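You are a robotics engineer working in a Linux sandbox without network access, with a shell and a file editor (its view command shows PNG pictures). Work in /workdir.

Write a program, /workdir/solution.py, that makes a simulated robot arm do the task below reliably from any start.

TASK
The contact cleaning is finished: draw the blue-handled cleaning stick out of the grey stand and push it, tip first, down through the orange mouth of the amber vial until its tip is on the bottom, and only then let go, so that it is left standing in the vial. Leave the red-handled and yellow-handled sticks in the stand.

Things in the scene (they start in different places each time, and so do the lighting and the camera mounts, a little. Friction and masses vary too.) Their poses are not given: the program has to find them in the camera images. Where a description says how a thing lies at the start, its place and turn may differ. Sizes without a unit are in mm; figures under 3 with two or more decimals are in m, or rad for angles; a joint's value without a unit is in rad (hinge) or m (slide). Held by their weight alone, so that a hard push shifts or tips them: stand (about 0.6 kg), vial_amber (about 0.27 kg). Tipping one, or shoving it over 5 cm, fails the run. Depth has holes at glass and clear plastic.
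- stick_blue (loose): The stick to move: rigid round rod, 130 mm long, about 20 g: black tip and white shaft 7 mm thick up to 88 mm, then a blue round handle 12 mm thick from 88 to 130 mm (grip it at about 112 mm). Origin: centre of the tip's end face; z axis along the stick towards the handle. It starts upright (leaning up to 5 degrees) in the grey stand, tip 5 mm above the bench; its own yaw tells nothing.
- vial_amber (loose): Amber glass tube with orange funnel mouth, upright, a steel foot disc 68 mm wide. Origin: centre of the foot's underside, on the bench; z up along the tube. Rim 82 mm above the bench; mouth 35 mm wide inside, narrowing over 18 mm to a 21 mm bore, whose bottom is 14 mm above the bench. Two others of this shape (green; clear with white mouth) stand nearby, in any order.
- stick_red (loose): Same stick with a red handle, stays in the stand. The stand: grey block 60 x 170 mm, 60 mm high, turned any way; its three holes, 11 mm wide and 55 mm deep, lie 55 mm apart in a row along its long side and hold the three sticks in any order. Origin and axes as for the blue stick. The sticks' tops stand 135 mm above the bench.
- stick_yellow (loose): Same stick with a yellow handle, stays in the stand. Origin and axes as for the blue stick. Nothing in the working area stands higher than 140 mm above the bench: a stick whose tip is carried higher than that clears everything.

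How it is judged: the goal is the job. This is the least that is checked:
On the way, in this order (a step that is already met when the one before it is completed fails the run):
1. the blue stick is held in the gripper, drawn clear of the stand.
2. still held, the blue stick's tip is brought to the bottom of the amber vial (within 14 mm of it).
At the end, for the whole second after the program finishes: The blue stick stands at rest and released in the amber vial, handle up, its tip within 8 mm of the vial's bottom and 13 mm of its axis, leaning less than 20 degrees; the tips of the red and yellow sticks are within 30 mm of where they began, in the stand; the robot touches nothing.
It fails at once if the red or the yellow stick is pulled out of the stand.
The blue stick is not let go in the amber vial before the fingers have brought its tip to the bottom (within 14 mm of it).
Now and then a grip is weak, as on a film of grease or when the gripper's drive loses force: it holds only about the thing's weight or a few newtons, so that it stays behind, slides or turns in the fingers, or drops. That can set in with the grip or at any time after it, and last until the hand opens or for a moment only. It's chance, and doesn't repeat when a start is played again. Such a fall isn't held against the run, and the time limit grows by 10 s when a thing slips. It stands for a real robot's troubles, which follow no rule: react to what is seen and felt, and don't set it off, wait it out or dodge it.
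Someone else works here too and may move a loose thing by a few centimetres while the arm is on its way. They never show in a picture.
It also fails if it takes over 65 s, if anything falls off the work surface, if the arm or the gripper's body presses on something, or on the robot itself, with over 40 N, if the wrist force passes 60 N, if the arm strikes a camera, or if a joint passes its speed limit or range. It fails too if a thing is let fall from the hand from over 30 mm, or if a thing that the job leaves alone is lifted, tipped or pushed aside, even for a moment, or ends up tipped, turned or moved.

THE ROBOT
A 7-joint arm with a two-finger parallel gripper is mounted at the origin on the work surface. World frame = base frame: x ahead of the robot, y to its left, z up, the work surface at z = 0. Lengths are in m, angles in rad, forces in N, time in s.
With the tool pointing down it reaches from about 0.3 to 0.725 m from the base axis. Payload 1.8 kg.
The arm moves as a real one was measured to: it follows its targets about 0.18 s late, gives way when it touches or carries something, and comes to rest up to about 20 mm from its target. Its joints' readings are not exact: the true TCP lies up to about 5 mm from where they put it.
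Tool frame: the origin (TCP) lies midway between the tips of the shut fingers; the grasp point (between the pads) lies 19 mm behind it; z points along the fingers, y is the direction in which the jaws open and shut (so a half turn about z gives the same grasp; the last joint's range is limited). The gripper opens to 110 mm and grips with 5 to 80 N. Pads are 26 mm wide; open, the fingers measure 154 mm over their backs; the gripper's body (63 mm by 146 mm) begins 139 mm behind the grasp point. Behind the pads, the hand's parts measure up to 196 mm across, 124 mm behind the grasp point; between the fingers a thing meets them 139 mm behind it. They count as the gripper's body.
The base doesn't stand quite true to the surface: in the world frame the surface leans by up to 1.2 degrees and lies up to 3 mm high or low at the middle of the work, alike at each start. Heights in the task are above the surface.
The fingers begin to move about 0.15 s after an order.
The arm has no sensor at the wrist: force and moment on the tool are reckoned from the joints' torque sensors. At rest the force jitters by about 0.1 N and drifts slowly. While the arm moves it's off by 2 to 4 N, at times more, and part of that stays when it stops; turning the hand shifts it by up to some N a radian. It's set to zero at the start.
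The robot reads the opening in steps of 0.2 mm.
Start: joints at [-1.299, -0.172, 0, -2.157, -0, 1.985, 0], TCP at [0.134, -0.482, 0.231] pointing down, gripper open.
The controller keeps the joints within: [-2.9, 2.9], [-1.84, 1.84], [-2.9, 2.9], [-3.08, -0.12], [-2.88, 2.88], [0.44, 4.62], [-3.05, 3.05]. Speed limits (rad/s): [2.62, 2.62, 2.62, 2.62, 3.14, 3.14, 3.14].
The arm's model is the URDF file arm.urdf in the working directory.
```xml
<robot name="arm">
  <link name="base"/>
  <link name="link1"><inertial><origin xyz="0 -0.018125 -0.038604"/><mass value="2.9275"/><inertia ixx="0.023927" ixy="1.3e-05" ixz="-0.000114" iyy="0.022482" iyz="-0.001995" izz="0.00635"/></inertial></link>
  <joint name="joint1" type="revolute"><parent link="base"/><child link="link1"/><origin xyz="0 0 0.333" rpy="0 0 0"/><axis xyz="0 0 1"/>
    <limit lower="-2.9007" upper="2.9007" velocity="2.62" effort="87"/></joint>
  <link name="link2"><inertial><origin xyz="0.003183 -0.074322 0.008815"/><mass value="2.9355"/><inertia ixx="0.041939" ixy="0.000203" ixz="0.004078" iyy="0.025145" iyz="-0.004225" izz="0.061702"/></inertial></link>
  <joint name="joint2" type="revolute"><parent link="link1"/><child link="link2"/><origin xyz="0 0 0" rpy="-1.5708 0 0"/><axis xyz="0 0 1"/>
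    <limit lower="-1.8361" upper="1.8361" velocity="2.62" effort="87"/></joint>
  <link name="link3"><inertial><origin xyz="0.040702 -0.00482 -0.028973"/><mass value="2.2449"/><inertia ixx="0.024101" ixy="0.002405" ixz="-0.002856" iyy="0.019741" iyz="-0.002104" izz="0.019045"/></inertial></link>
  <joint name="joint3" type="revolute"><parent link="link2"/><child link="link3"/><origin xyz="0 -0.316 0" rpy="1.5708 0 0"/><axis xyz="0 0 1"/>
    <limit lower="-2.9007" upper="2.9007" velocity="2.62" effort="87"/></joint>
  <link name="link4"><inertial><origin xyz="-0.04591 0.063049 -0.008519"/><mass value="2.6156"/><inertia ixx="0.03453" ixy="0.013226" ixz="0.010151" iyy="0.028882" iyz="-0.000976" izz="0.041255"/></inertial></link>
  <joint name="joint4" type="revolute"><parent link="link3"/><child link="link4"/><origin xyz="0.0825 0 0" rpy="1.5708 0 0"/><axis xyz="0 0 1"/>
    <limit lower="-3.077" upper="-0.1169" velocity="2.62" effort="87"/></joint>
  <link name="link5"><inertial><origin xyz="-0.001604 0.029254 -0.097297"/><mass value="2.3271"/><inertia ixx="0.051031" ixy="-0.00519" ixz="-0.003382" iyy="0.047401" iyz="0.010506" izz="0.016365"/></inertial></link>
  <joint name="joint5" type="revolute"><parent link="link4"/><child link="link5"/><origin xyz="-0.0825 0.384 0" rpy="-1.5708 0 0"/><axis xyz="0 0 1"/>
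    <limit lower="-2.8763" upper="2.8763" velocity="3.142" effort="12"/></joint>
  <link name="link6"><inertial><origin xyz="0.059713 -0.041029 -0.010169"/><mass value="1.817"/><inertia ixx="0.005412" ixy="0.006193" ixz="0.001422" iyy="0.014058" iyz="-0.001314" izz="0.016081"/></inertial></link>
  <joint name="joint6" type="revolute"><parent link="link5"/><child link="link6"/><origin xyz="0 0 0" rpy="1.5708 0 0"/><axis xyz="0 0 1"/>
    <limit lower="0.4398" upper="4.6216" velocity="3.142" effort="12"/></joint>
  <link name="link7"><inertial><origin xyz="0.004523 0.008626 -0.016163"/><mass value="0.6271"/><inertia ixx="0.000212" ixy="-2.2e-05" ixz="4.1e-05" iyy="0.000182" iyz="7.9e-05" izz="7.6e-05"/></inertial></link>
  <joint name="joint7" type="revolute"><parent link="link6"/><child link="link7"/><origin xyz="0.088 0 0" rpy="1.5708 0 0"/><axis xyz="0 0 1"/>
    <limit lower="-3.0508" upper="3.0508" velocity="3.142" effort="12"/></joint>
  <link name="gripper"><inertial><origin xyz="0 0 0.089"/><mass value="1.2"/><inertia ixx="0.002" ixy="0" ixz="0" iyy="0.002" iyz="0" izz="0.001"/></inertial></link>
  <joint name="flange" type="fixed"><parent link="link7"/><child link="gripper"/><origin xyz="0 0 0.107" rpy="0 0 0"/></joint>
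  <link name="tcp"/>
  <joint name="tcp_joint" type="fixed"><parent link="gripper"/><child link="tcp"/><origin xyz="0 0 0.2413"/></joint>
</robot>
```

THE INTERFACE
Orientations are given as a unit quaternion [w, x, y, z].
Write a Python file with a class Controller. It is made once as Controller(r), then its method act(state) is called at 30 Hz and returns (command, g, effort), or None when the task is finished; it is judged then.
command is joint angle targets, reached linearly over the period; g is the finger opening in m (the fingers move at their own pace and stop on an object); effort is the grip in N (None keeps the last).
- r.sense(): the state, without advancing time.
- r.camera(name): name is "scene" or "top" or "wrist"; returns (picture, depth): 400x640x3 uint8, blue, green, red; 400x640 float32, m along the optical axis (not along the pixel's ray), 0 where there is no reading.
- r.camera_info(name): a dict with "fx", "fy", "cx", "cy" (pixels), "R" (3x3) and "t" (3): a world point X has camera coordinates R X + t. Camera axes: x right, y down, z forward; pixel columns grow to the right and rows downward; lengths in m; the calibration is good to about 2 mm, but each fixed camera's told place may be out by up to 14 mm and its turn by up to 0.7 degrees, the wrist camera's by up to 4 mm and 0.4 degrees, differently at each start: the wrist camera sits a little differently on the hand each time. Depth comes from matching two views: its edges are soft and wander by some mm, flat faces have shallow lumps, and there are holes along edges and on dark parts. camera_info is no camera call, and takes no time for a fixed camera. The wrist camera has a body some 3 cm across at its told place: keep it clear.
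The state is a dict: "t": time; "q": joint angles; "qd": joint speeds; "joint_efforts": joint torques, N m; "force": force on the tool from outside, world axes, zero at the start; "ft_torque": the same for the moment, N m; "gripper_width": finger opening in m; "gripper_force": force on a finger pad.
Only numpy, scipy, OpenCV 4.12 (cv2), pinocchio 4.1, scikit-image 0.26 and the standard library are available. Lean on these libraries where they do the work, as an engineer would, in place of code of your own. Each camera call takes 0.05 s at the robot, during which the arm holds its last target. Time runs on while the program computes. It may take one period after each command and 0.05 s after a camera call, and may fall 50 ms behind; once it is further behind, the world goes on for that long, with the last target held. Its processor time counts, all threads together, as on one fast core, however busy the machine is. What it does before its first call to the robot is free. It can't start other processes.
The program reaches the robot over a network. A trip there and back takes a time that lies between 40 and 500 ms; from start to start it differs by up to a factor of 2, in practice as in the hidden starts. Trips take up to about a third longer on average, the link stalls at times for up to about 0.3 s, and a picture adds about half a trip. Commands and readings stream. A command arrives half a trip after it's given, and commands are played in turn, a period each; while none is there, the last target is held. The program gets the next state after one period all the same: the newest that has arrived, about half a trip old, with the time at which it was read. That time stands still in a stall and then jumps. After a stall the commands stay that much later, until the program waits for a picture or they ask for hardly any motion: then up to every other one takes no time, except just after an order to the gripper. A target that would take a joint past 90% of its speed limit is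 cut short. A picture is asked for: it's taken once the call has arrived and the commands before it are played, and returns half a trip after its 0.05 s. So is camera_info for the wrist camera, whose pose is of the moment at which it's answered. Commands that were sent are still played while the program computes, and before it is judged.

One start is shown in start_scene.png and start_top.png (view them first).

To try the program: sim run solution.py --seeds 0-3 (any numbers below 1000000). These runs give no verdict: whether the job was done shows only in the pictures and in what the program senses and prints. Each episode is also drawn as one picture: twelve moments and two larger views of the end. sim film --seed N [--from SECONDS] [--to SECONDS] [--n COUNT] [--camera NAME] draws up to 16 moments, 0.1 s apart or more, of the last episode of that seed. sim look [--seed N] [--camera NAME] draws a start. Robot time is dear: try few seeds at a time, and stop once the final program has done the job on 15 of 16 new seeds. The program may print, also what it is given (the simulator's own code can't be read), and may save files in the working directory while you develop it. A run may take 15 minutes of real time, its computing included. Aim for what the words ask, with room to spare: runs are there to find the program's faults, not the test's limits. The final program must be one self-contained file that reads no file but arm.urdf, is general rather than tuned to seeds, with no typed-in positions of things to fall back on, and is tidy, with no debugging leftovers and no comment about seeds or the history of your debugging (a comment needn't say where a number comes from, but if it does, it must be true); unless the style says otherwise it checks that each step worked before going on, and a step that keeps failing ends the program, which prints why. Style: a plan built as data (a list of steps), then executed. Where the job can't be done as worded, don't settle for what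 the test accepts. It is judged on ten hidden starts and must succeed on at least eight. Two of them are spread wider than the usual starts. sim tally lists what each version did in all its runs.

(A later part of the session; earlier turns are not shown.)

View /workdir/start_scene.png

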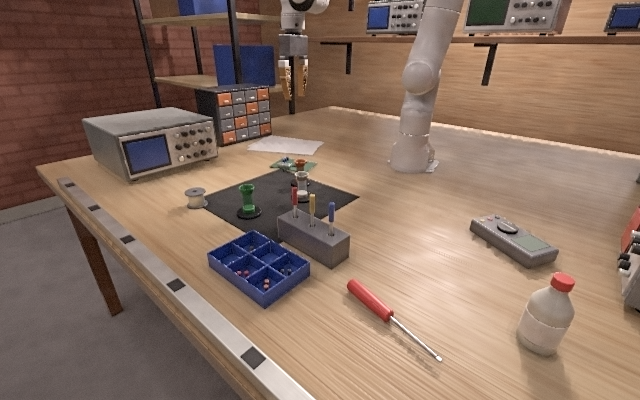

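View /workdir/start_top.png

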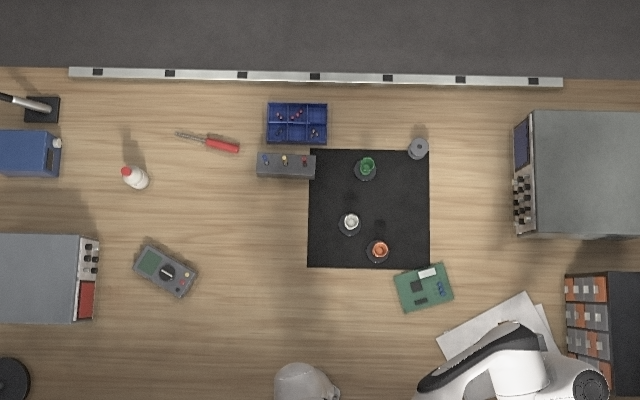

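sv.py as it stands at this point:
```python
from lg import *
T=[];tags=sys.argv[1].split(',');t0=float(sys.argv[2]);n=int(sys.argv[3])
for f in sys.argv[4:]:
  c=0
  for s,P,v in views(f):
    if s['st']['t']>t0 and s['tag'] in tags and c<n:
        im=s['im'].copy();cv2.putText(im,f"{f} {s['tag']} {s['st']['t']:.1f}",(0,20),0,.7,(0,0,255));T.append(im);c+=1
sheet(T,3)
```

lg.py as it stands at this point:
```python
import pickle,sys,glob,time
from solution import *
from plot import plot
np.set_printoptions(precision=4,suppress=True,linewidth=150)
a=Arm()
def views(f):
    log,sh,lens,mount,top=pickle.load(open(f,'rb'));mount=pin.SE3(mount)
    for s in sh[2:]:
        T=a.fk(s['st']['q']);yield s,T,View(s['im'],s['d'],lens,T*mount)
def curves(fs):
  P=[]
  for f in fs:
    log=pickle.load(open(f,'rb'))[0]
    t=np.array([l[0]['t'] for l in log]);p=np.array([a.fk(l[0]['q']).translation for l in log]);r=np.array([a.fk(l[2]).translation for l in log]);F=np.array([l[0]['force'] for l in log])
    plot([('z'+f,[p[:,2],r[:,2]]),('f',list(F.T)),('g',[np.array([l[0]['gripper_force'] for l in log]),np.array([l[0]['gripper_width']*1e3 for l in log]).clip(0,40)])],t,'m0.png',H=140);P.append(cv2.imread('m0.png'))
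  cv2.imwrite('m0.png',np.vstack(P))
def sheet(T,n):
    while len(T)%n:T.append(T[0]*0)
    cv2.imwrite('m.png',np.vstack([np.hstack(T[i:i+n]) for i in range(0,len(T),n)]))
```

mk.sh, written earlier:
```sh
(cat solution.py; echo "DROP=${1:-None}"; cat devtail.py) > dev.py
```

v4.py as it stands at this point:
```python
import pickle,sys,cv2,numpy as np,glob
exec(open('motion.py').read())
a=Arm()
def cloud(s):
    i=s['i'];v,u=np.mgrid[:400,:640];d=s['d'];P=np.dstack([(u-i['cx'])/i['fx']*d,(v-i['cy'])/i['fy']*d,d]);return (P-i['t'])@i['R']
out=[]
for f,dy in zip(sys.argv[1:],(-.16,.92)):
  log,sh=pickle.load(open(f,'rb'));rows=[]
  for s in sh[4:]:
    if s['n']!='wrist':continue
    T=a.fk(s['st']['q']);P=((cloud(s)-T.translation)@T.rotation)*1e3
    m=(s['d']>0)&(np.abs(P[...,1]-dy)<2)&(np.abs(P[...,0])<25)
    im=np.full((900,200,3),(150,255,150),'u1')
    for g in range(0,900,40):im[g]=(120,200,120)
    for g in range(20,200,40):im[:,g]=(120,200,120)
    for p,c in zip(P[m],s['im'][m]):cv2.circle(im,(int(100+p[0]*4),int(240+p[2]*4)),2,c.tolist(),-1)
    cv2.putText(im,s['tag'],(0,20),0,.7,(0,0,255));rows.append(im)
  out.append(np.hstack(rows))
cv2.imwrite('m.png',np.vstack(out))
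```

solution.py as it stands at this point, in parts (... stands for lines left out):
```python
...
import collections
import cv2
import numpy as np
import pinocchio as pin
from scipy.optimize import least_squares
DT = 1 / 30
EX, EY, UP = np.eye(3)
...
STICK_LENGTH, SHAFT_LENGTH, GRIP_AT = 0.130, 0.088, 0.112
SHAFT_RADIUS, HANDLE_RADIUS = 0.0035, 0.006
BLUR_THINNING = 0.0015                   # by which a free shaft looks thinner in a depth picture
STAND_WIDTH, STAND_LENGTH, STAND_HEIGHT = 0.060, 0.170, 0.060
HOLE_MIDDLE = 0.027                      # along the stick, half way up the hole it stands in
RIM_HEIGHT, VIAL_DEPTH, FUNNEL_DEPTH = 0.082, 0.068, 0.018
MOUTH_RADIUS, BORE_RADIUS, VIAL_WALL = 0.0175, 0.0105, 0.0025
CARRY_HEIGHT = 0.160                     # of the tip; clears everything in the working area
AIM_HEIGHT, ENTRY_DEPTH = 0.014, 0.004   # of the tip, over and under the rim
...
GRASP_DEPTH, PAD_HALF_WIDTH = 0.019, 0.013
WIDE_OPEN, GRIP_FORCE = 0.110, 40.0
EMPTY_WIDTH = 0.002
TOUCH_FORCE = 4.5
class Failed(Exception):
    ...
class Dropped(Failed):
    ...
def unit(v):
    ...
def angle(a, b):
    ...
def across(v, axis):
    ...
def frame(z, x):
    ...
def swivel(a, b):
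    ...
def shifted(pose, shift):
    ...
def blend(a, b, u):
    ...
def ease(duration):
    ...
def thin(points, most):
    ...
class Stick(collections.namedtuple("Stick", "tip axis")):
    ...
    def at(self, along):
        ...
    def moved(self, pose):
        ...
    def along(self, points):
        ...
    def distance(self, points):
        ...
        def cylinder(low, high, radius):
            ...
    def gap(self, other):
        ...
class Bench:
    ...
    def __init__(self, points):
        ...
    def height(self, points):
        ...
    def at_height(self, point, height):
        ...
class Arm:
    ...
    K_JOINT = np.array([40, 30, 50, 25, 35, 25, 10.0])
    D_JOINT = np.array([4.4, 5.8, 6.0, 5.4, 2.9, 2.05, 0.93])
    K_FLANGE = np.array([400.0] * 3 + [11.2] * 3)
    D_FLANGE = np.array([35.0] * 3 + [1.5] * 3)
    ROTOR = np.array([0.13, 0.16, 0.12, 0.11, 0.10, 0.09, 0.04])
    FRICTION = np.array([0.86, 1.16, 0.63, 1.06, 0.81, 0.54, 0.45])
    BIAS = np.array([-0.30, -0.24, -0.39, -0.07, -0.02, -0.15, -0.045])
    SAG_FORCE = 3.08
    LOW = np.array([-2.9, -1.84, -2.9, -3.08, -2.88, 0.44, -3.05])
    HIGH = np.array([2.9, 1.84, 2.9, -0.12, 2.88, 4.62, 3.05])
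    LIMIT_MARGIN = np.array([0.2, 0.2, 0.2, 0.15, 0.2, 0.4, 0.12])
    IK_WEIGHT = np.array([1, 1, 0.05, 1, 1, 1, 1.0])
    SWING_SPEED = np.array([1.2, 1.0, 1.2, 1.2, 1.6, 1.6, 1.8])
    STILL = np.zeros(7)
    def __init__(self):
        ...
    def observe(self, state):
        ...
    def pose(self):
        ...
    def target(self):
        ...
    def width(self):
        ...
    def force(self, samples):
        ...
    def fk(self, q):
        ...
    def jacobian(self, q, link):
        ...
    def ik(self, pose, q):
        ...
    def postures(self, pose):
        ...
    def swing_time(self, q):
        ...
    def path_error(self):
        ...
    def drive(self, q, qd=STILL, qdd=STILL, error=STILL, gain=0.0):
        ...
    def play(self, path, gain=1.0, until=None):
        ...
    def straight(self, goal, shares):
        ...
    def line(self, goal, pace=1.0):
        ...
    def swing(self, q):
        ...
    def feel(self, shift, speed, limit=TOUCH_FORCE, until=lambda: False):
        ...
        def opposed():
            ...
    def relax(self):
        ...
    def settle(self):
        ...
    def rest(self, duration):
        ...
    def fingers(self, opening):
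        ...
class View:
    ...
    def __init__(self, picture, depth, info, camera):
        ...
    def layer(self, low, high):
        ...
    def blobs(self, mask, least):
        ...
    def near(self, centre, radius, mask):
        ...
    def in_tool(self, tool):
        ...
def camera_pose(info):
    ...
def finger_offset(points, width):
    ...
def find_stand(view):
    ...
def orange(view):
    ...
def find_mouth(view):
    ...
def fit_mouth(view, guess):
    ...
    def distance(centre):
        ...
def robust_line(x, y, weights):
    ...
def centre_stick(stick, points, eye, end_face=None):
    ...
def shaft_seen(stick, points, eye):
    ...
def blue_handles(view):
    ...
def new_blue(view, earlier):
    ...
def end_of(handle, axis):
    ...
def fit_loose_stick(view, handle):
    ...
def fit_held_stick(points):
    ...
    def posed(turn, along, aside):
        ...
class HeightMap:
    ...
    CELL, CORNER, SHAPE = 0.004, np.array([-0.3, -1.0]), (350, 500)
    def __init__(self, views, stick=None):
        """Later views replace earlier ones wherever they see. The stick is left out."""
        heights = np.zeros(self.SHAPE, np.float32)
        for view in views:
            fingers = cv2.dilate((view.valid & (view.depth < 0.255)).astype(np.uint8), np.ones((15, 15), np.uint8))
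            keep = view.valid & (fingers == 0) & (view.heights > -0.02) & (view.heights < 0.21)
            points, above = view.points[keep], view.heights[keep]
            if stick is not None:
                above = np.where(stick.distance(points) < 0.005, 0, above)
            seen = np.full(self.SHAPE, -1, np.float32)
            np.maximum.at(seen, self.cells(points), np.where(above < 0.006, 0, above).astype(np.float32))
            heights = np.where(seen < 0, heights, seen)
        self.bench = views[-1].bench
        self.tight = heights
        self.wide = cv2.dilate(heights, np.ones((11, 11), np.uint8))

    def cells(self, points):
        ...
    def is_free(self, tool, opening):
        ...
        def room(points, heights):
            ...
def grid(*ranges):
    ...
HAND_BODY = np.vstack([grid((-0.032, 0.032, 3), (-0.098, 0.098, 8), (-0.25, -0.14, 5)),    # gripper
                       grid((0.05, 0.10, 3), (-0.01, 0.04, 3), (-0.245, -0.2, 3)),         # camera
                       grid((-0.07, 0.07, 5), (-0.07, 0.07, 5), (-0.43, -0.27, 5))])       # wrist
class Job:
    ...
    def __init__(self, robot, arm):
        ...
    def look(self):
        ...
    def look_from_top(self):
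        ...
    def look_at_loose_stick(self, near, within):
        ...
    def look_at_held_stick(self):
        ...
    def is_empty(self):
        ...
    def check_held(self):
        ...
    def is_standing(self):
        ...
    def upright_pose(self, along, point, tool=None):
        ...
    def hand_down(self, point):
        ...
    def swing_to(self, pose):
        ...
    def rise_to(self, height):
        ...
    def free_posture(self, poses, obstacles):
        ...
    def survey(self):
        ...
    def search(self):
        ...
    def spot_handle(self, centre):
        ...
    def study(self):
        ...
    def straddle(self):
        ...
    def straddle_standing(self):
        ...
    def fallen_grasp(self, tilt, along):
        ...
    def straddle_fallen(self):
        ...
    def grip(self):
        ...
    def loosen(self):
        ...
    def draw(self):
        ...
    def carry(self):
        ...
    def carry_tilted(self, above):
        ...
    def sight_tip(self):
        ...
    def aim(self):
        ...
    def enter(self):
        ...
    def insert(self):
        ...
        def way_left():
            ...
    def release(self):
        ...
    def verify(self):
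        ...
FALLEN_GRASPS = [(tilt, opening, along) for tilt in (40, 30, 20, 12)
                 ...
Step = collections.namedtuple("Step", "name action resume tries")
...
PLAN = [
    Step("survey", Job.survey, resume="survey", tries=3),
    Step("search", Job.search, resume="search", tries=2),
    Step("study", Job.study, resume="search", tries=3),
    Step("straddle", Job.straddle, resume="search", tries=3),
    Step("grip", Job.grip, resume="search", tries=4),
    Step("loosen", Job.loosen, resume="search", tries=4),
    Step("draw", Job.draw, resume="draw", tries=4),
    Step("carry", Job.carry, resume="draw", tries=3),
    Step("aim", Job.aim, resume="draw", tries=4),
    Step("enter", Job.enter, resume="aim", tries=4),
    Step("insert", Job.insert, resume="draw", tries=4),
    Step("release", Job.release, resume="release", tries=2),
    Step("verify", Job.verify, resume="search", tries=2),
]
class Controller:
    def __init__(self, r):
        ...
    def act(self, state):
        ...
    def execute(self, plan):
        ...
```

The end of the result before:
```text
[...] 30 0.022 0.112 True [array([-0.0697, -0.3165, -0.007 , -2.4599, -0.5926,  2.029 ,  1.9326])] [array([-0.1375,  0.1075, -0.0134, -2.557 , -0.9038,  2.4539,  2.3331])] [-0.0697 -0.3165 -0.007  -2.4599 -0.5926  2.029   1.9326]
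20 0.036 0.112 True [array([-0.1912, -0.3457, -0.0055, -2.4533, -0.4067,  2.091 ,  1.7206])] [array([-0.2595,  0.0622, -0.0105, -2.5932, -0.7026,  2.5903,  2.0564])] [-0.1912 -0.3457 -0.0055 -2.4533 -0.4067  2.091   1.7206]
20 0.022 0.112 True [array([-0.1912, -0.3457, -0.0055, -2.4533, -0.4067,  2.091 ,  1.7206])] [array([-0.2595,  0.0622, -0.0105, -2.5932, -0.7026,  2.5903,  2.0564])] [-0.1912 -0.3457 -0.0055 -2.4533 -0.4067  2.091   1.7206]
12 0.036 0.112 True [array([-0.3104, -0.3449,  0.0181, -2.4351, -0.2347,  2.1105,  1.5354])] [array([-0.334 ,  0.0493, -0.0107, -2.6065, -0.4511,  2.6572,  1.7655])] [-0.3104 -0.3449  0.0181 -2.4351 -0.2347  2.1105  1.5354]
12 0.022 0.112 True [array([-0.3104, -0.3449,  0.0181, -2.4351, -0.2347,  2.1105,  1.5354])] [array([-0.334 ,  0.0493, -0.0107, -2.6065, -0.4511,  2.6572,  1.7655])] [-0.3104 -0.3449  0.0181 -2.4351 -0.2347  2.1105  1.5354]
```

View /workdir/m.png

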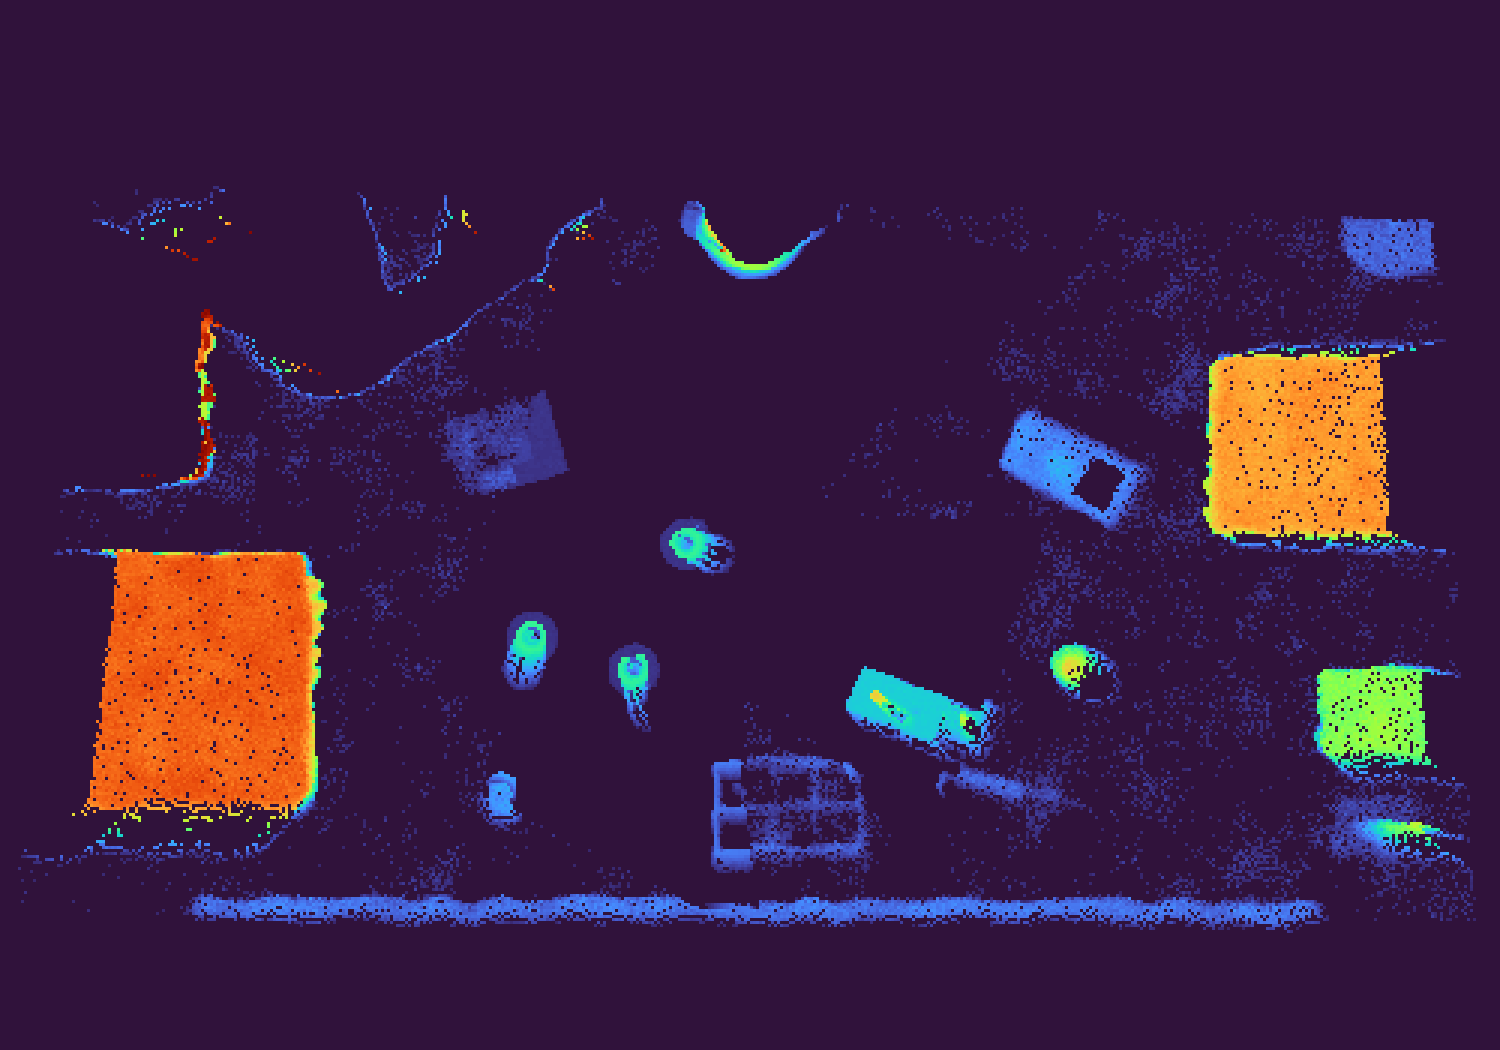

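```bash
cd /workdir; python3 - <<'E'
s=open('solution.py').read()
s=s.replace('''            keep = view.valid & (fingers == 0) & (view.heights > -0.02) & (view.heights < 0.21)
''','''            maybe_arm = (view.heights > 0.21) & (np.hypot(view.points[..., 0], view.points[..., 1]) < 0.66)
            keep = view.valid & (fingers == 0) & ~maybe_arm & (view.heights > -0.02) & (view.heights < 0.35)
''')
open('solution.py','w').write(s)
s=open('lg.py').read()
s=s.replace("        T=a.fk","        if s['n']!='wrist':continue\n        T=a.fk")
open('lg.py','w').write(s)
E
sh mk.sh "('carry',22,8,.03)"; sim run dev.py --seeds 9-10 | sed 's/array//g'
```

```text
seed 9: ran (43.64 s, 0.34 s of it while the program computed)
  peaks (forces smoothed over 0.04 s; joint_speed as a share of its limit): {'wrist_N': 4.65, 'joint_speed': 0.58}
  printed:
    0.2 survey w=110.2 gf=0 None m [ 0.6034 -0.3775  0.0853] F [-0.1 -0.2  0. ]
    3.5 search w=109.9 gf=0 None m [ 0.6034 -0.3775  0.0853] F [ 0.5 -0.  -1.7]
    4.9 study w=60.0 gf=0 (([0.476 , 0.1876, 0.0069]), ([-0.0235, -0.0105,  0.9997])) m [ 0.6034 -0.3775  0.0853] F [-0.3 -0.7  0.1]
    7.4 straddle w=50.0 gf=0 (([0.4754, 0.1884, 0.0069]), ([-0.0094, -0.016 ,  0.9998])) m [ 0.6034 -0.3775  0.0853] F [-0.8 -1.  -0.8]
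    8.0 grip w=7.6 gf=40 (([-0.0001, -0.0008,  0.0937]), ([ 0.0029,  0.0025, -1.    ])) m [ 0.6034 -0.3775  0.0853] F [-0.6 -0.8 -1. ]
    10.0 s, loosen failed: the grip is weak
    13.4 search w=109.9 gf=0 (([0.4754, 0.1884, 0.0069]), ([-0.0094, -0.016 ,  0.9998])) m [ 0.6034 -0.3775  0.0853] F [-0.2 -1.2 -1.9]
    14.9 study w=60.0 gf=0 (([0.475 , 0.1872, 0.007 ]), ([-0.0254, -0.0111,  0.9996])) m [ 0.6034 -0.3775  0.0853] F [-0.  -0.8 -0.1]
    17.4 straddle w=50.0 gf=0 (([0.4734, 0.1878, 0.0067]), ([-0.0017, -0.0147,  0.9999])) m [ 0.6034 -0.3775  0.0853] F [-0.5 -1.4 -1.2]
    18.0 grip w=6.9 gf=40 (([0.0005, 0.0003, 0.0938]), ([-0.0006, -0.0071, -1.    ])) m [ 0.6034 -0.3775  0.0853] F [-0.9 -1.2 -0.1]
    19.6 loosen w=6.9 gf=40 (([0.0013, 0.    , 0.0936]), ([-0.0192, -0.    , -0.9998])) m [ 0.6034 -0.3775  0.0853] F [ 0.4 -0.1 -1.9]
    21.4 draw w=6.9 gf=40 (([0.0006, 0.    , 0.0936]), ([-0.0138, -0.    , -0.9999])) m [ 0.6034 -0.3775  0.0853] F [-0.4 -0.2 -2.8]
    24.6 s, carry failed: the stick has slipped out of the fingers
    27.1 search w=109.9 gf=0 (([0.4734, 0.1878, 0.0067]), ([-0.0017, -0.0147,  0.9999])) m [ 0.6034 -0.3775  0.0853] F [-1.  -0.2 -1.5]
    28.6 study w=60.0 gf=0 (([0.5917, 0.0391, 0.008 ]), ([ 0.532 , -0.8464,  0.0255])) m [ 0.6034 -0.3775  0.0853] F [ 0.1 -0.5  0.2]
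    40.0 straddle w=35.9 gf=2 (([0.5913, 0.042 , 0.01  ]), ([ 0.5323, -0.8465,  0.0091])) m [ 0.6034 -0.3775  0.0853] F [-4.1 -0.6  3.3]
    40.5 grip w=5.8 gf=40 (([0.0891, 0.0001, 0.0465]), ([-0.8608, -0.0008, -0.5089])) m [ 0.6034 -0.3775  0.0853] F [-4.2 -0.5  4.8]
    42.2 loosen w=5.6 gf=40 (([0.0857, 0.    , 0.0483]), ([-0.8437, -0.    , -0.5369])) m [ 0.6034 -0.3775  0.0853] F [-4.7 -0.2 -1.3]
    42.2 s, draw failed: the arm cannot follow a straight line there
    42.2 s, draw failed: the arm cannot follow a straight line there
    42.2 s, draw failed: the arm cannot follow a straight line there
    42.2 s, draw failed: the arm cannot follow a straight line there
    Giving up: draw failed 4 times.
    d/r043540.pkl
seed 10: ran (51.06 s, 0.7 s of it while the program computed)
  peaks (forces smoothed over 0.04 s; joint_speed as a share of its limit): {'wrist_N': 5.89, 'joint_speed': 0.58}
  printed:
    0.2 survey w=110.2 gf=0 None m [ 0.4243 -0.0776  0.079 ] F [0. 0. 0.]
    3.4 search w=109.9 gf=0 None m [ 0.4243 -0.0776  0.079 ] F [-0.3  0.4  0.4]
    4.8 study w=60.0 gf=0 (([0.6487, 0.2244, 0.0086]), ([-0.0389, -0.0264,  0.9989])) m [ 0.4243 -0.0776  0.079 ] F [-0.6 -0.3  0. ]
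    7.3 straddle w=50.0 gf=0 (([0.6476, 0.2219, 0.0085]), ([-0.0207, -0.0048,  0.9998])) m [ 0.4243 -0.0776  0.079 ] F [-0.1  0.7  0.1]
    7.8 grip w=8.9 gf=40 (([ 0.0009, -0.0005,  0.0938]), ([-0.0089,  0.0022, -1.    ])) m [ 0.4243 -0.0776  0.079 ] F [-0.6  0.8  0.1]
    9.0 loosen w=8.9 gf=40 (([0.0008, 0.    , 0.0935]), ([-0.0123, -0.    , -0.9999])) m [ 0.4243 -0.0776  0.079 ] F [-1.1  0.7  0.5]
    10.7 draw w=8.9 gf=40 (([-0.0004,  0.    ,  0.0936]), ([-0.0059, -0.    , -1.    ])) m [ 0.4243 -0.0776  0.079 ] F [-0.6  1.8 -1.1]
    13.5 s, carry failed: the stick has slipped out of the fingers
    15.7 search w=109.9 gf=0 (([0.6476, 0.2219, 0.0085]), ([-0.0207, -0.0048,  0.9998])) m [ 0.4243 -0.0776  0.079 ] F [-0.6  0.1 -0.9]
    17.1 study w=60.0 gf=0 (([0.6036, 0.0961, 0.0058]), ([-0.4428, -0.8966,  0.0039])) m [ 0.4243 -0.0776  0.079 ] F [-0.3  0.5  2. ]
    28.7 straddle w=35.9 gf=0 (([0.6049, 0.1006, 0.0071]), ([-0.4342, -0.9008, -0.0041])) m [ 0.4243 -0.0776  0.079 ] F [ 2.5 -0.3 -0.3]
    29.2 grip w=7.8 gf=40 (([ 0.0855, -0.0009,  0.0496]), ([-0.8641, -0.0004, -0.5033])) m [ 0.4243 -0.0776  0.079 ] F [ 2.2 -0.4  0.2]
    30.7 loosen w=7.8 gf=40 (([0.0837, 0.    , 0.0521]), ([-0.8499, -0.    , -0.5269])) m [ 0.4243 -0.0776  0.079 ] F [ 2.  -1.4 -0.5]
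    33.1 draw w=7.8 gf=40 (([0.0826, 0.    , 0.0516]), ([-0.8483, -0.    , -0.5296])) m [ 0.4243 -0.0776  0.079 ] F [ 0.8 -1.2  0.1]
    38.4 carry w=7.8 gf=40 (([0.0826, 0.    , 0.0516]), ([-0.8483, -0.    , -0.5296])) m [ 0.4243 -0.0776  0.079 ] F [-1.4  0.5  0.8]
    39.8 aim w=7.8 gf=40 (([0.083 , 0.    , 0.0516]), ([-0.8489, -0.    , -0.5285])) m [ 0.4223 -0.0864  0.0799] F [-1.2  2.   1.6]
    41.0 enter w=7.8 gf=40 (([0.0839, 0.    , 0.052 ]), ([-0.8504, -0.    , -0.5262])) m [ 0.4222 -0.0854  0.0801] F [-1.5  0.6  2.2]
    43.9 insert w=7.8 gf=40 (([0.0838, 0.    , 0.0513]), ([-0.8535, -0.    , -0.5212])) m [ 0.423  -0.0857  0.0803] F [-0.1 -0.9  5.3]
    46.2 release w=74.9 gf=0 (([0.6049, 0.1006, 0.0071]), ([-0.4342, -0.9008, -0.0041])) m [ 0.423  -0.0857  0.0803] F [-1.8  0.5  0.4]
    The stick stands in the vial: tip about -1.4 mm over the bottom, handle 1.7 degrees off the vial's axis
    49.6 verify w=74.9 gf=0 (([0.6049, 0.1006, 0.0071]), ([-0.4342, -0.9008, -0.0041])) m [ 0.423  -0.0857  0.0803] F [-0.7  0.4  0.3]
    Done after 49.6 s.
    d/r922885.pkl
seed 9 drawn, picture: /workdir/pics/film_15_9.png
seed 10 drawn, picture: /workdir/pics/film_15_10.png
2 run
```

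View /workdir/pics/film_15_10.png

```bash
cd /workdir; python3 sv.py straddle,loosen,aim,insert 29 6 d/r922885.pkl d/r043540.pkl; python3 - <<'E'
from lg import *
curves(['d/r043540.pkl','d/r922885.pkl'])
log=pickle.load(open('d/r043540.pkl','rb'))[0];print(log[-1][2])
for f in ['d/r043540.pkl','d/r922885.pkl']:
  log=pickle.load(open(f,'rb'))[0]
  for st,c,r in log[::15]:
    if st['t']>17 and f[3]=='9' or st['t']>28: print(round(st['t'],1),r,(a.fk(r).translation-a.fk(st['q']).translation)*1e3)
E
```

View /workdir/m.png

View /workdir/m0.png

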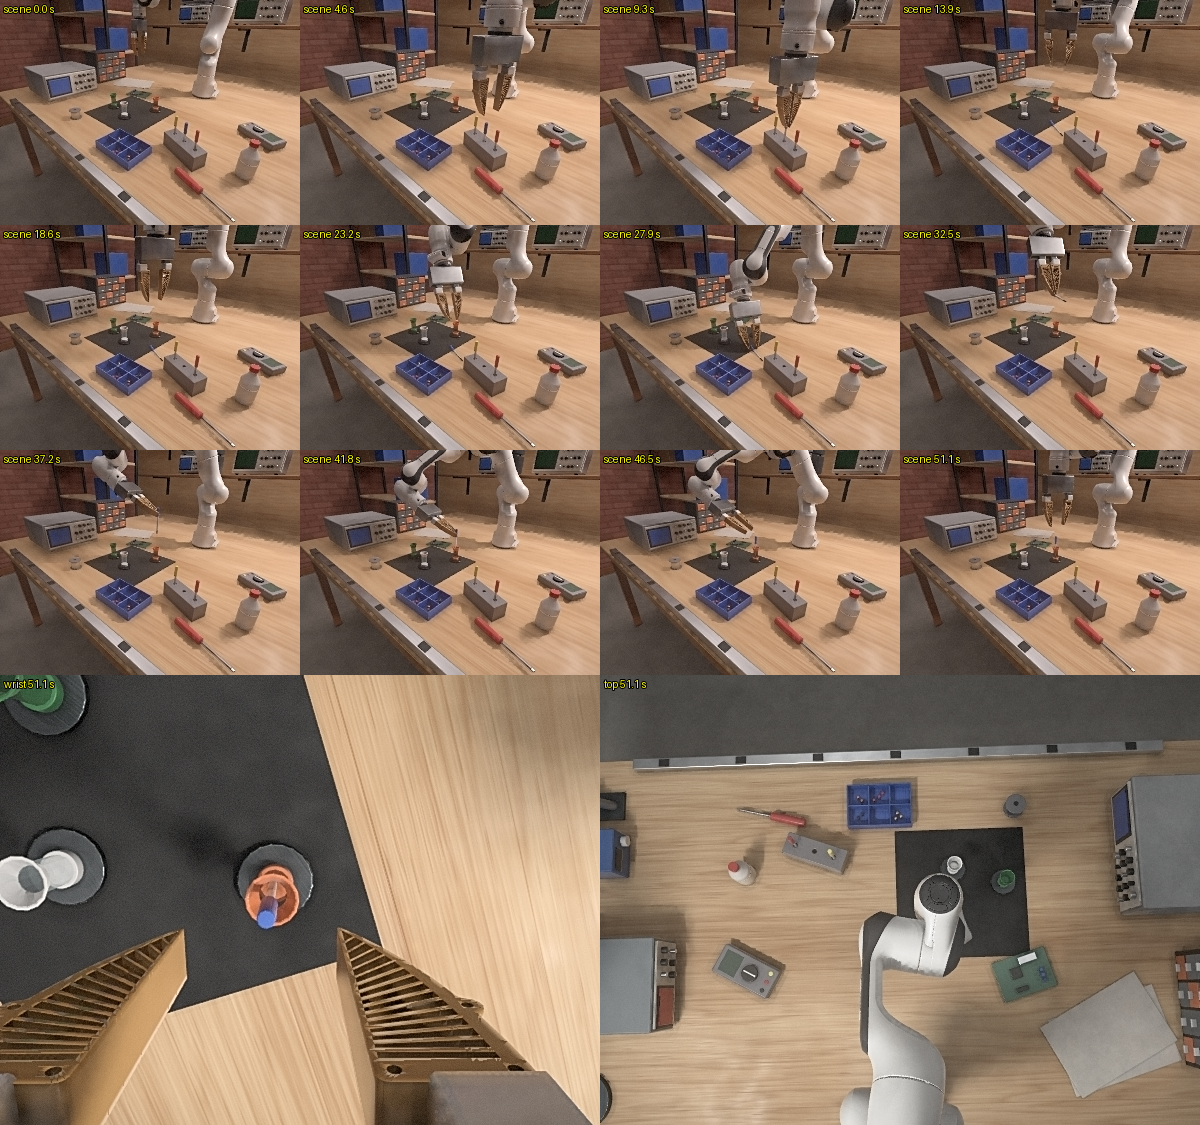

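```text
[-0.258   0.9214  0.013  -1.1256  0.3429  1.6471 -2.4765]
28.7 [-0.0579  0.3072 -0.0245 -1.6785  0.0081  1.9856  1.1976] [-0.0077 -0.177   0.1675]
29.2 [-0.0582  0.2859 -0.0245 -1.6017  0.0073  1.8876  1.1981] [-0.6992  0.0917 19.6816]
29.7 [-0.0583  0.2811 -0.0246 -1.5661  0.0071  1.8472  1.1983] [-0.4203 -0.0398  0.1544]
30.2 [-0.0602  0.2862 -0.0242 -1.5589  0.0101  1.8418  1.168 ] [ 0.3375 -0.0576 -0.3576]
30.7 [-0.0779  0.334  -0.021  -1.4911  0.0384  1.791   0.8811] [ 1.4088 -0.0837 -1.6797]
31.2 [-0.1177  0.4412 -0.0139 -1.339   0.102   1.6772  0.238 ] [ 1.458   0.0429 -2.8647]
31.7 [-0.1714  0.5861 -0.0043 -1.1335  0.1879  1.5234 -0.6306] [ 0.1725  0.1586 -3.1179]
32.2 [-0.2241  0.728   0.0051 -0.9322  0.2721  1.3727 -1.482 ] [-1.2876 -0.2121 -2.2457]
32.7 [-0.2611  0.828   0.0117 -0.7904  0.3314  1.2666 -2.0813] [-1.2491 -0.4201 -0.9614]
33.2 [-0.276   0.8681  0.0144 -0.7335  0.3552  1.224  -2.3218] [ 0.1555 -0.2322 -0.1245]
33.7 [-0.2771  0.8709  0.0146 -0.7295  0.3569  1.221  -2.3389] [ 0.4649 -0.0475 -0.0245]
34.2 [-0.2739  0.8369  0.0139 -0.8589  0.3484  1.3116 -2.3704] [  0.9631  -0.2677 -20.6974]
34.7 [-0.2659  0.8575  0.0131 -1.0683  0.3398  1.5307 -2.4423] [  0.5665  -0.7654 -34.6517]
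35.2 [-0.2637  0.889   0.013  -1.0984  0.3401  1.5893 -2.4611] [ 0.3481 -0.0293 -2.4242]
35.7 [-0.2637  0.889   0.013  -1.0984  0.3401  1.5893 -2.4611] [ 0.1992  0.0117 -0.835 ]
36.4 [-0.2597  0.9107  0.013  -1.1186  0.3416  1.6297 -2.4727] [ -0.1165   0.5637 -12.5906]
36.9 [-0.2585  0.918   0.013  -1.1233  0.3421  1.6413 -2.476 ] [ 0.0399 -0.2897 -1.1386]
37.4 [-0.2585  0.918   0.013  -1.1233  0.3421  1.6413 -2.476 ] [ 0.1168 -0.2629 -0.5676]
38.1 [-0.2581  0.9216  0.0131 -1.1226  0.3427  1.6445 -2.4757] [-0.0016 -0.1656 -0.0141]
38.6 [-0.2578  0.9289  0.0131 -1.1238  0.343   1.6526 -2.4783] [ 0.1372 -0.1567 -3.803 ]
39.1 [-0.2574  0.9392  0.0131 -1.1247  0.3434  1.6633 -2.4818] [ 0.2156 -0.0645 -2.4444]
39.6 [-0.257   0.95    0.0131 -1.125   0.3438  1.6738 -2.4852] [ 0.2532 -0.1125 -6.3043]
40.1 [-0.257   0.9507  0.0131 -1.125   0.3438  1.6744 -2.4855] [ 0.1948 -0.278  -6.1347]
40.6 [-0.257   0.9489  0.0131 -1.1252  0.3438  1.6729 -2.485 ] [ 0.1745 -0.2715 -4.9788]
41.1 [-0.258   0.9214  0.013  -1.1256  0.3429  1.6471 -2.4765] [ 0.3089 -0.3688  7.1263]
41.6 [-0.258   0.9214  0.013  -1.1256  0.3429  1.6471 -2.4765] [-0.7742 -0.1758  2.7961]
17.3 [-0.0011  0.0238 -0.0023 -2.0735  0.0001  2.0974  1.8882] [-0.0264 -0.2047  0.7994]
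17.8 [-0.001  -0.0123 -0.0023 -1.9959 -0.      1.9836  1.8883] [-0.6468 -0.2104 20.0337]
18.3 [-0.001  -0.0215 -0.0023 -1.9635 -0.0001  1.942   1.8883] [-0.3398 -0.211   0.4338]
18.8 [-0.0031 -0.0221 -0.0022 -1.9657  0.0051  1.9438  1.859 ] [-0.2322  0.3933 -0.4067]
19.3 [-0.0226 -0.0273 -0.0014 -1.9867  0.054   1.961   1.58  ] [-0.7982  2.3343 -2.5961]
19.8 [-0.0668 -0.0392  0.0005 -2.0342  0.1645  2.      0.9495] [-0.8973  2.8435 -3.6586]
20.3 [-0.1272 -0.0554  0.003  -2.0991  0.3157  2.0533  0.0873] [ 0.1764  1.4724 -3.0475]
20.8 [-0.1876 -0.0717  0.0056 -2.1641  0.4669  2.1066 -0.7748] [ 1.3739 -1.0863 -1.7232]
21.3 [-0.2318 -0.0835  0.0075 -2.2116  0.5774  2.1455 -1.4054] [ 1.5751 -2.1377 -0.7882]
21.8 [-0.2514 -0.0888  0.0083 -2.2326  0.6263  2.1628 -1.6843] [ 0.9003 -1.1187 -0.2556]
22.3 [-0.2534 -0.0893  0.0084 -2.2348  0.6315  2.1646 -1.7136] [ 0.2467 -0.3679  0.0226]
22.8 [-0.2488 -0.0664  0.0085 -2.2561  0.6503  2.2025 -1.7419] [  0.3484  -0.2639 -15.0558]
23.3 [-0.223   0.0901  0.0099 -2.3196  0.7809  2.3831 -1.9128] [  0.292   -0.6338 -35.2717]
23.8 [-0.2107  0.1854  0.0113 -2.3214  0.8642  2.4561 -2.0106] [ 0.1309 -0.3482 -4.6179]
24.3 [-0.2107  0.1854  0.0113 -2.3214  0.8642  2.4561 -2.0107] [ 0.052   0.1334 -0.9316]
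25.0 [-0.2003  0.2353  0.0124 -2.3117  0.9039  2.4841 -2.0574] [  0.5627   1.178  -11.4993]
25.5 [-0.196   0.2575  0.013  -2.3063  0.9216  2.4954 -2.078 ] [ 0.0664 -0.142  -0.5343]
26.1 [-0.1958  0.263   0.0131 -2.3036  0.9246  2.4974 -2.0812] [ 0.105  -0.4559 -0.9586]
26.6 [-0.1949  0.2724  0.0133 -2.3017  0.933   2.5025 -2.0906] [ 0.092  -0.4763 -3.9413]
27.1 [-0.1932  0.2903  0.0137 -2.2979  0.9488  2.5119 -2.1084] [ 0.0445 -0.2995 -2.6956]
27.6 [-0.1928  0.2913  0.0133 -2.2971  0.9573  2.5107 -2.1164] [0. 0. 0.]
28.1 [-0.1929  0.2906  0.0133 -2.2972  0.9576  2.5105 -2.1167] [-0.5199 -0.028  -0.2171]
28.6 [-0.1932  0.2883  0.0133 -2.2976  0.9588  2.5099 -2.1179] [-0.3452 -0.5086 -0.3814]
29.1 [-0.1932  0.2883  0.0133 -2.2976  0.9588  2.5099 -2.1179] [-0.1992 -0.4754 -0.0941]
29.6 [-0.1973  0.2483  0.0124 -2.3062  0.9237  2.4888 -2.0787] [0.7677 0.1627 9.657 ]
30.1 [-0.1982  0.2407  0.0123 -2.3076  0.917   2.4845 -2.0712] [-0.1386 -0.216   1.0477]
30.8 [-0.1982  0.2403  0.0123 -2.3076  0.9167  2.4843 -2.0708] [ 0.2178 -0.5472  0.5009]
31.3 [-0.2132  0.1227  0.0102 -2.3167  0.8143  2.405  -1.9536] [-0.1602  0.0009 30.8478]
31.8 [-0.2505 -0.0895  0.008  -2.2353  0.6394  2.1638 -1.7266] [-1.1825 -0.4095 43.452 ]
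32.3 [-0.2663 -0.1484  0.0074 -2.1499  0.59    2.0375 -1.644 ] [-0.4425 -0.0255 13.0089]
32.8 [-0.2664 -0.1487  0.0074 -2.1491  0.5896  2.0365 -1.6434] [-0.1544 -0.423  -0.127 ]
33.6 [-0.2731 -0.1403  0.0069 -2.1417  0.5896  2.0218 -1.6041] [-0.7558 -0.9239 -0.9125]
34.1 [-0.3095 -0.0949  0.0046 -2.1017  0.5894  1.9425 -1.3917] [-4.4584 -3.6285 -3.2303]
34.6 [-0.3798 -0.007   0.0002 -2.0242  0.5891  1.7893 -0.9813] [-8.6076 -5.7282 -3.6081]
35.1 [-0.4698  0.1054 -0.0056 -1.9251  0.5886  1.5932 -0.4558] [-11.1894  -6.627   -1.0873]
35.6 [-0.5566  0.2139 -0.0111 -1.8294  0.5882  1.404   0.0509] [-10.3456  -6.0406   1.8964]
36.1 [-0.6186  0.2915 -0.015  -1.7611  0.5879  1.2687  0.4133] [-6.6091 -4.0825  2.4122]
36.6 [-0.6457  0.3252 -0.0167 -1.7313  0.5877  1.2098  0.5712] [-2.2984 -1.6606  1.0743]
37.1 [-0.6485  0.3288 -0.0169 -1.7282  0.5877  1.2037  0.5876] [-0.0692 -0.2296  0.206 ]
37.6 [-0.6458  0.3436 -0.0169 -1.7453  0.5835  1.2315  0.5709] [  0.14    -0.1222 -12.0595]
38.1 [-0.6412  0.3735 -0.0169 -1.7713  0.5775  1.2805  0.5421] [-0.0915 -0.4431 -2.5919]
38.8 [-0.6424  0.3805 -0.0169 -1.7719  0.575   1.2863  0.5371] [ 0.0032 -0.9342 -3.916 ]
39.3 [-0.647   0.4075 -0.0172 -1.7728  0.5662  1.3078  0.5192] [-0.2556 -0.4738 -1.4457]
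40.1 [-0.6469  0.4172 -0.0172 -1.7759  0.5645  1.3186  0.5121] [-0.2384 -0.4671 -5.9872]
40.5 [-0.6469  0.4334 -0.0173 -1.7801  0.5621  1.3358  0.5008] [ 0.0983 -0.535  -2.3041]
41.3 [-0.6453  0.4486 -0.0173 -1.7855  0.561   1.3539  0.4906] [ 0.0264  0.0515 -9.4366]
41.8 [-0.6424  0.4787 -0.0172 -1.7932  0.5597  1.387   0.472 ] [ 0.1109 -0.5975 -6.3434]
42.3 [-0.6396  0.5108 -0.0172 -1.7977  0.559   1.4191  0.454 ] [ 0.1125 -0.4399 -6.9089]
42.8 [-0.6391  0.5171 -0.0172 -1.7982  0.559   1.425   0.4507] [ 0.1007 -0.3459 -2.6294]
43.3 [-0.6381  0.5295 -0.0172 -1.7989  0.559   1.4365  0.4443] [ 0.1402  0.0915 -2.4303]
43.8 [-0.6373  0.5336 -0.0171 -1.7985  0.5591  1.4389  0.4414] [-0.0601  0.0427  0.0604]
44.5 [-0.6373  0.5336 -0.0171 -1.7985  0.5591  1.4389  0.4414] [ 0.04   -0.0409 -0.05  ]
45.0 [-0.6377  0.5335 -0.0171 -1.7973  0.5589  1.4377  0.4418] [ 0.1272 -0.3575  0.4092]
45.5 [-0.6688  0.5357 -0.0179 -1.6925  0.5446  1.3377  0.4752] [  3.0812 -11.5681  16.7575]
46.0 [-0.6829  0.5422 -0.0182 -1.6362  0.5404  1.289   0.4914] [ 0.2344 -0.4953  0.1204]
46.5 [-0.6845  0.5243 -0.0181 -1.6282  0.5429  1.2663  0.5041] [-0.0915 -0.1786 12.0903]
47.0 [-0.6919  0.4618 -0.018  -1.5782  0.5578  1.1672  0.5611] [-0.0691  0.3501 16.4209]
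47.5 [-0.6927  0.4568 -0.018  -1.5718  0.5598  1.1571  0.5671] [0.0086 0.0585 0.2837]
48.0 [-0.5948  0.2937 -0.0145 -1.7431  0.4482  1.3389  0.7908] [ -4.4738   8.9856 -11.2129]
48.5 [-0.3154 -0.172  -0.0044 -2.2319  0.1297  1.8579  1.4296] [ 0.3345  2.2637 -2.5675]
49.0 [-0.2016 -0.3617 -0.0003 -2.431  -0.0001  2.0693  1.6897] [0.7099 1.4082 1.0063]
49.5 [-0.2015 -0.3617 -0.0003 -2.4311 -0.0001  2.0694  1.6898] [ 0.2288  0.2637 -0.0588]
```

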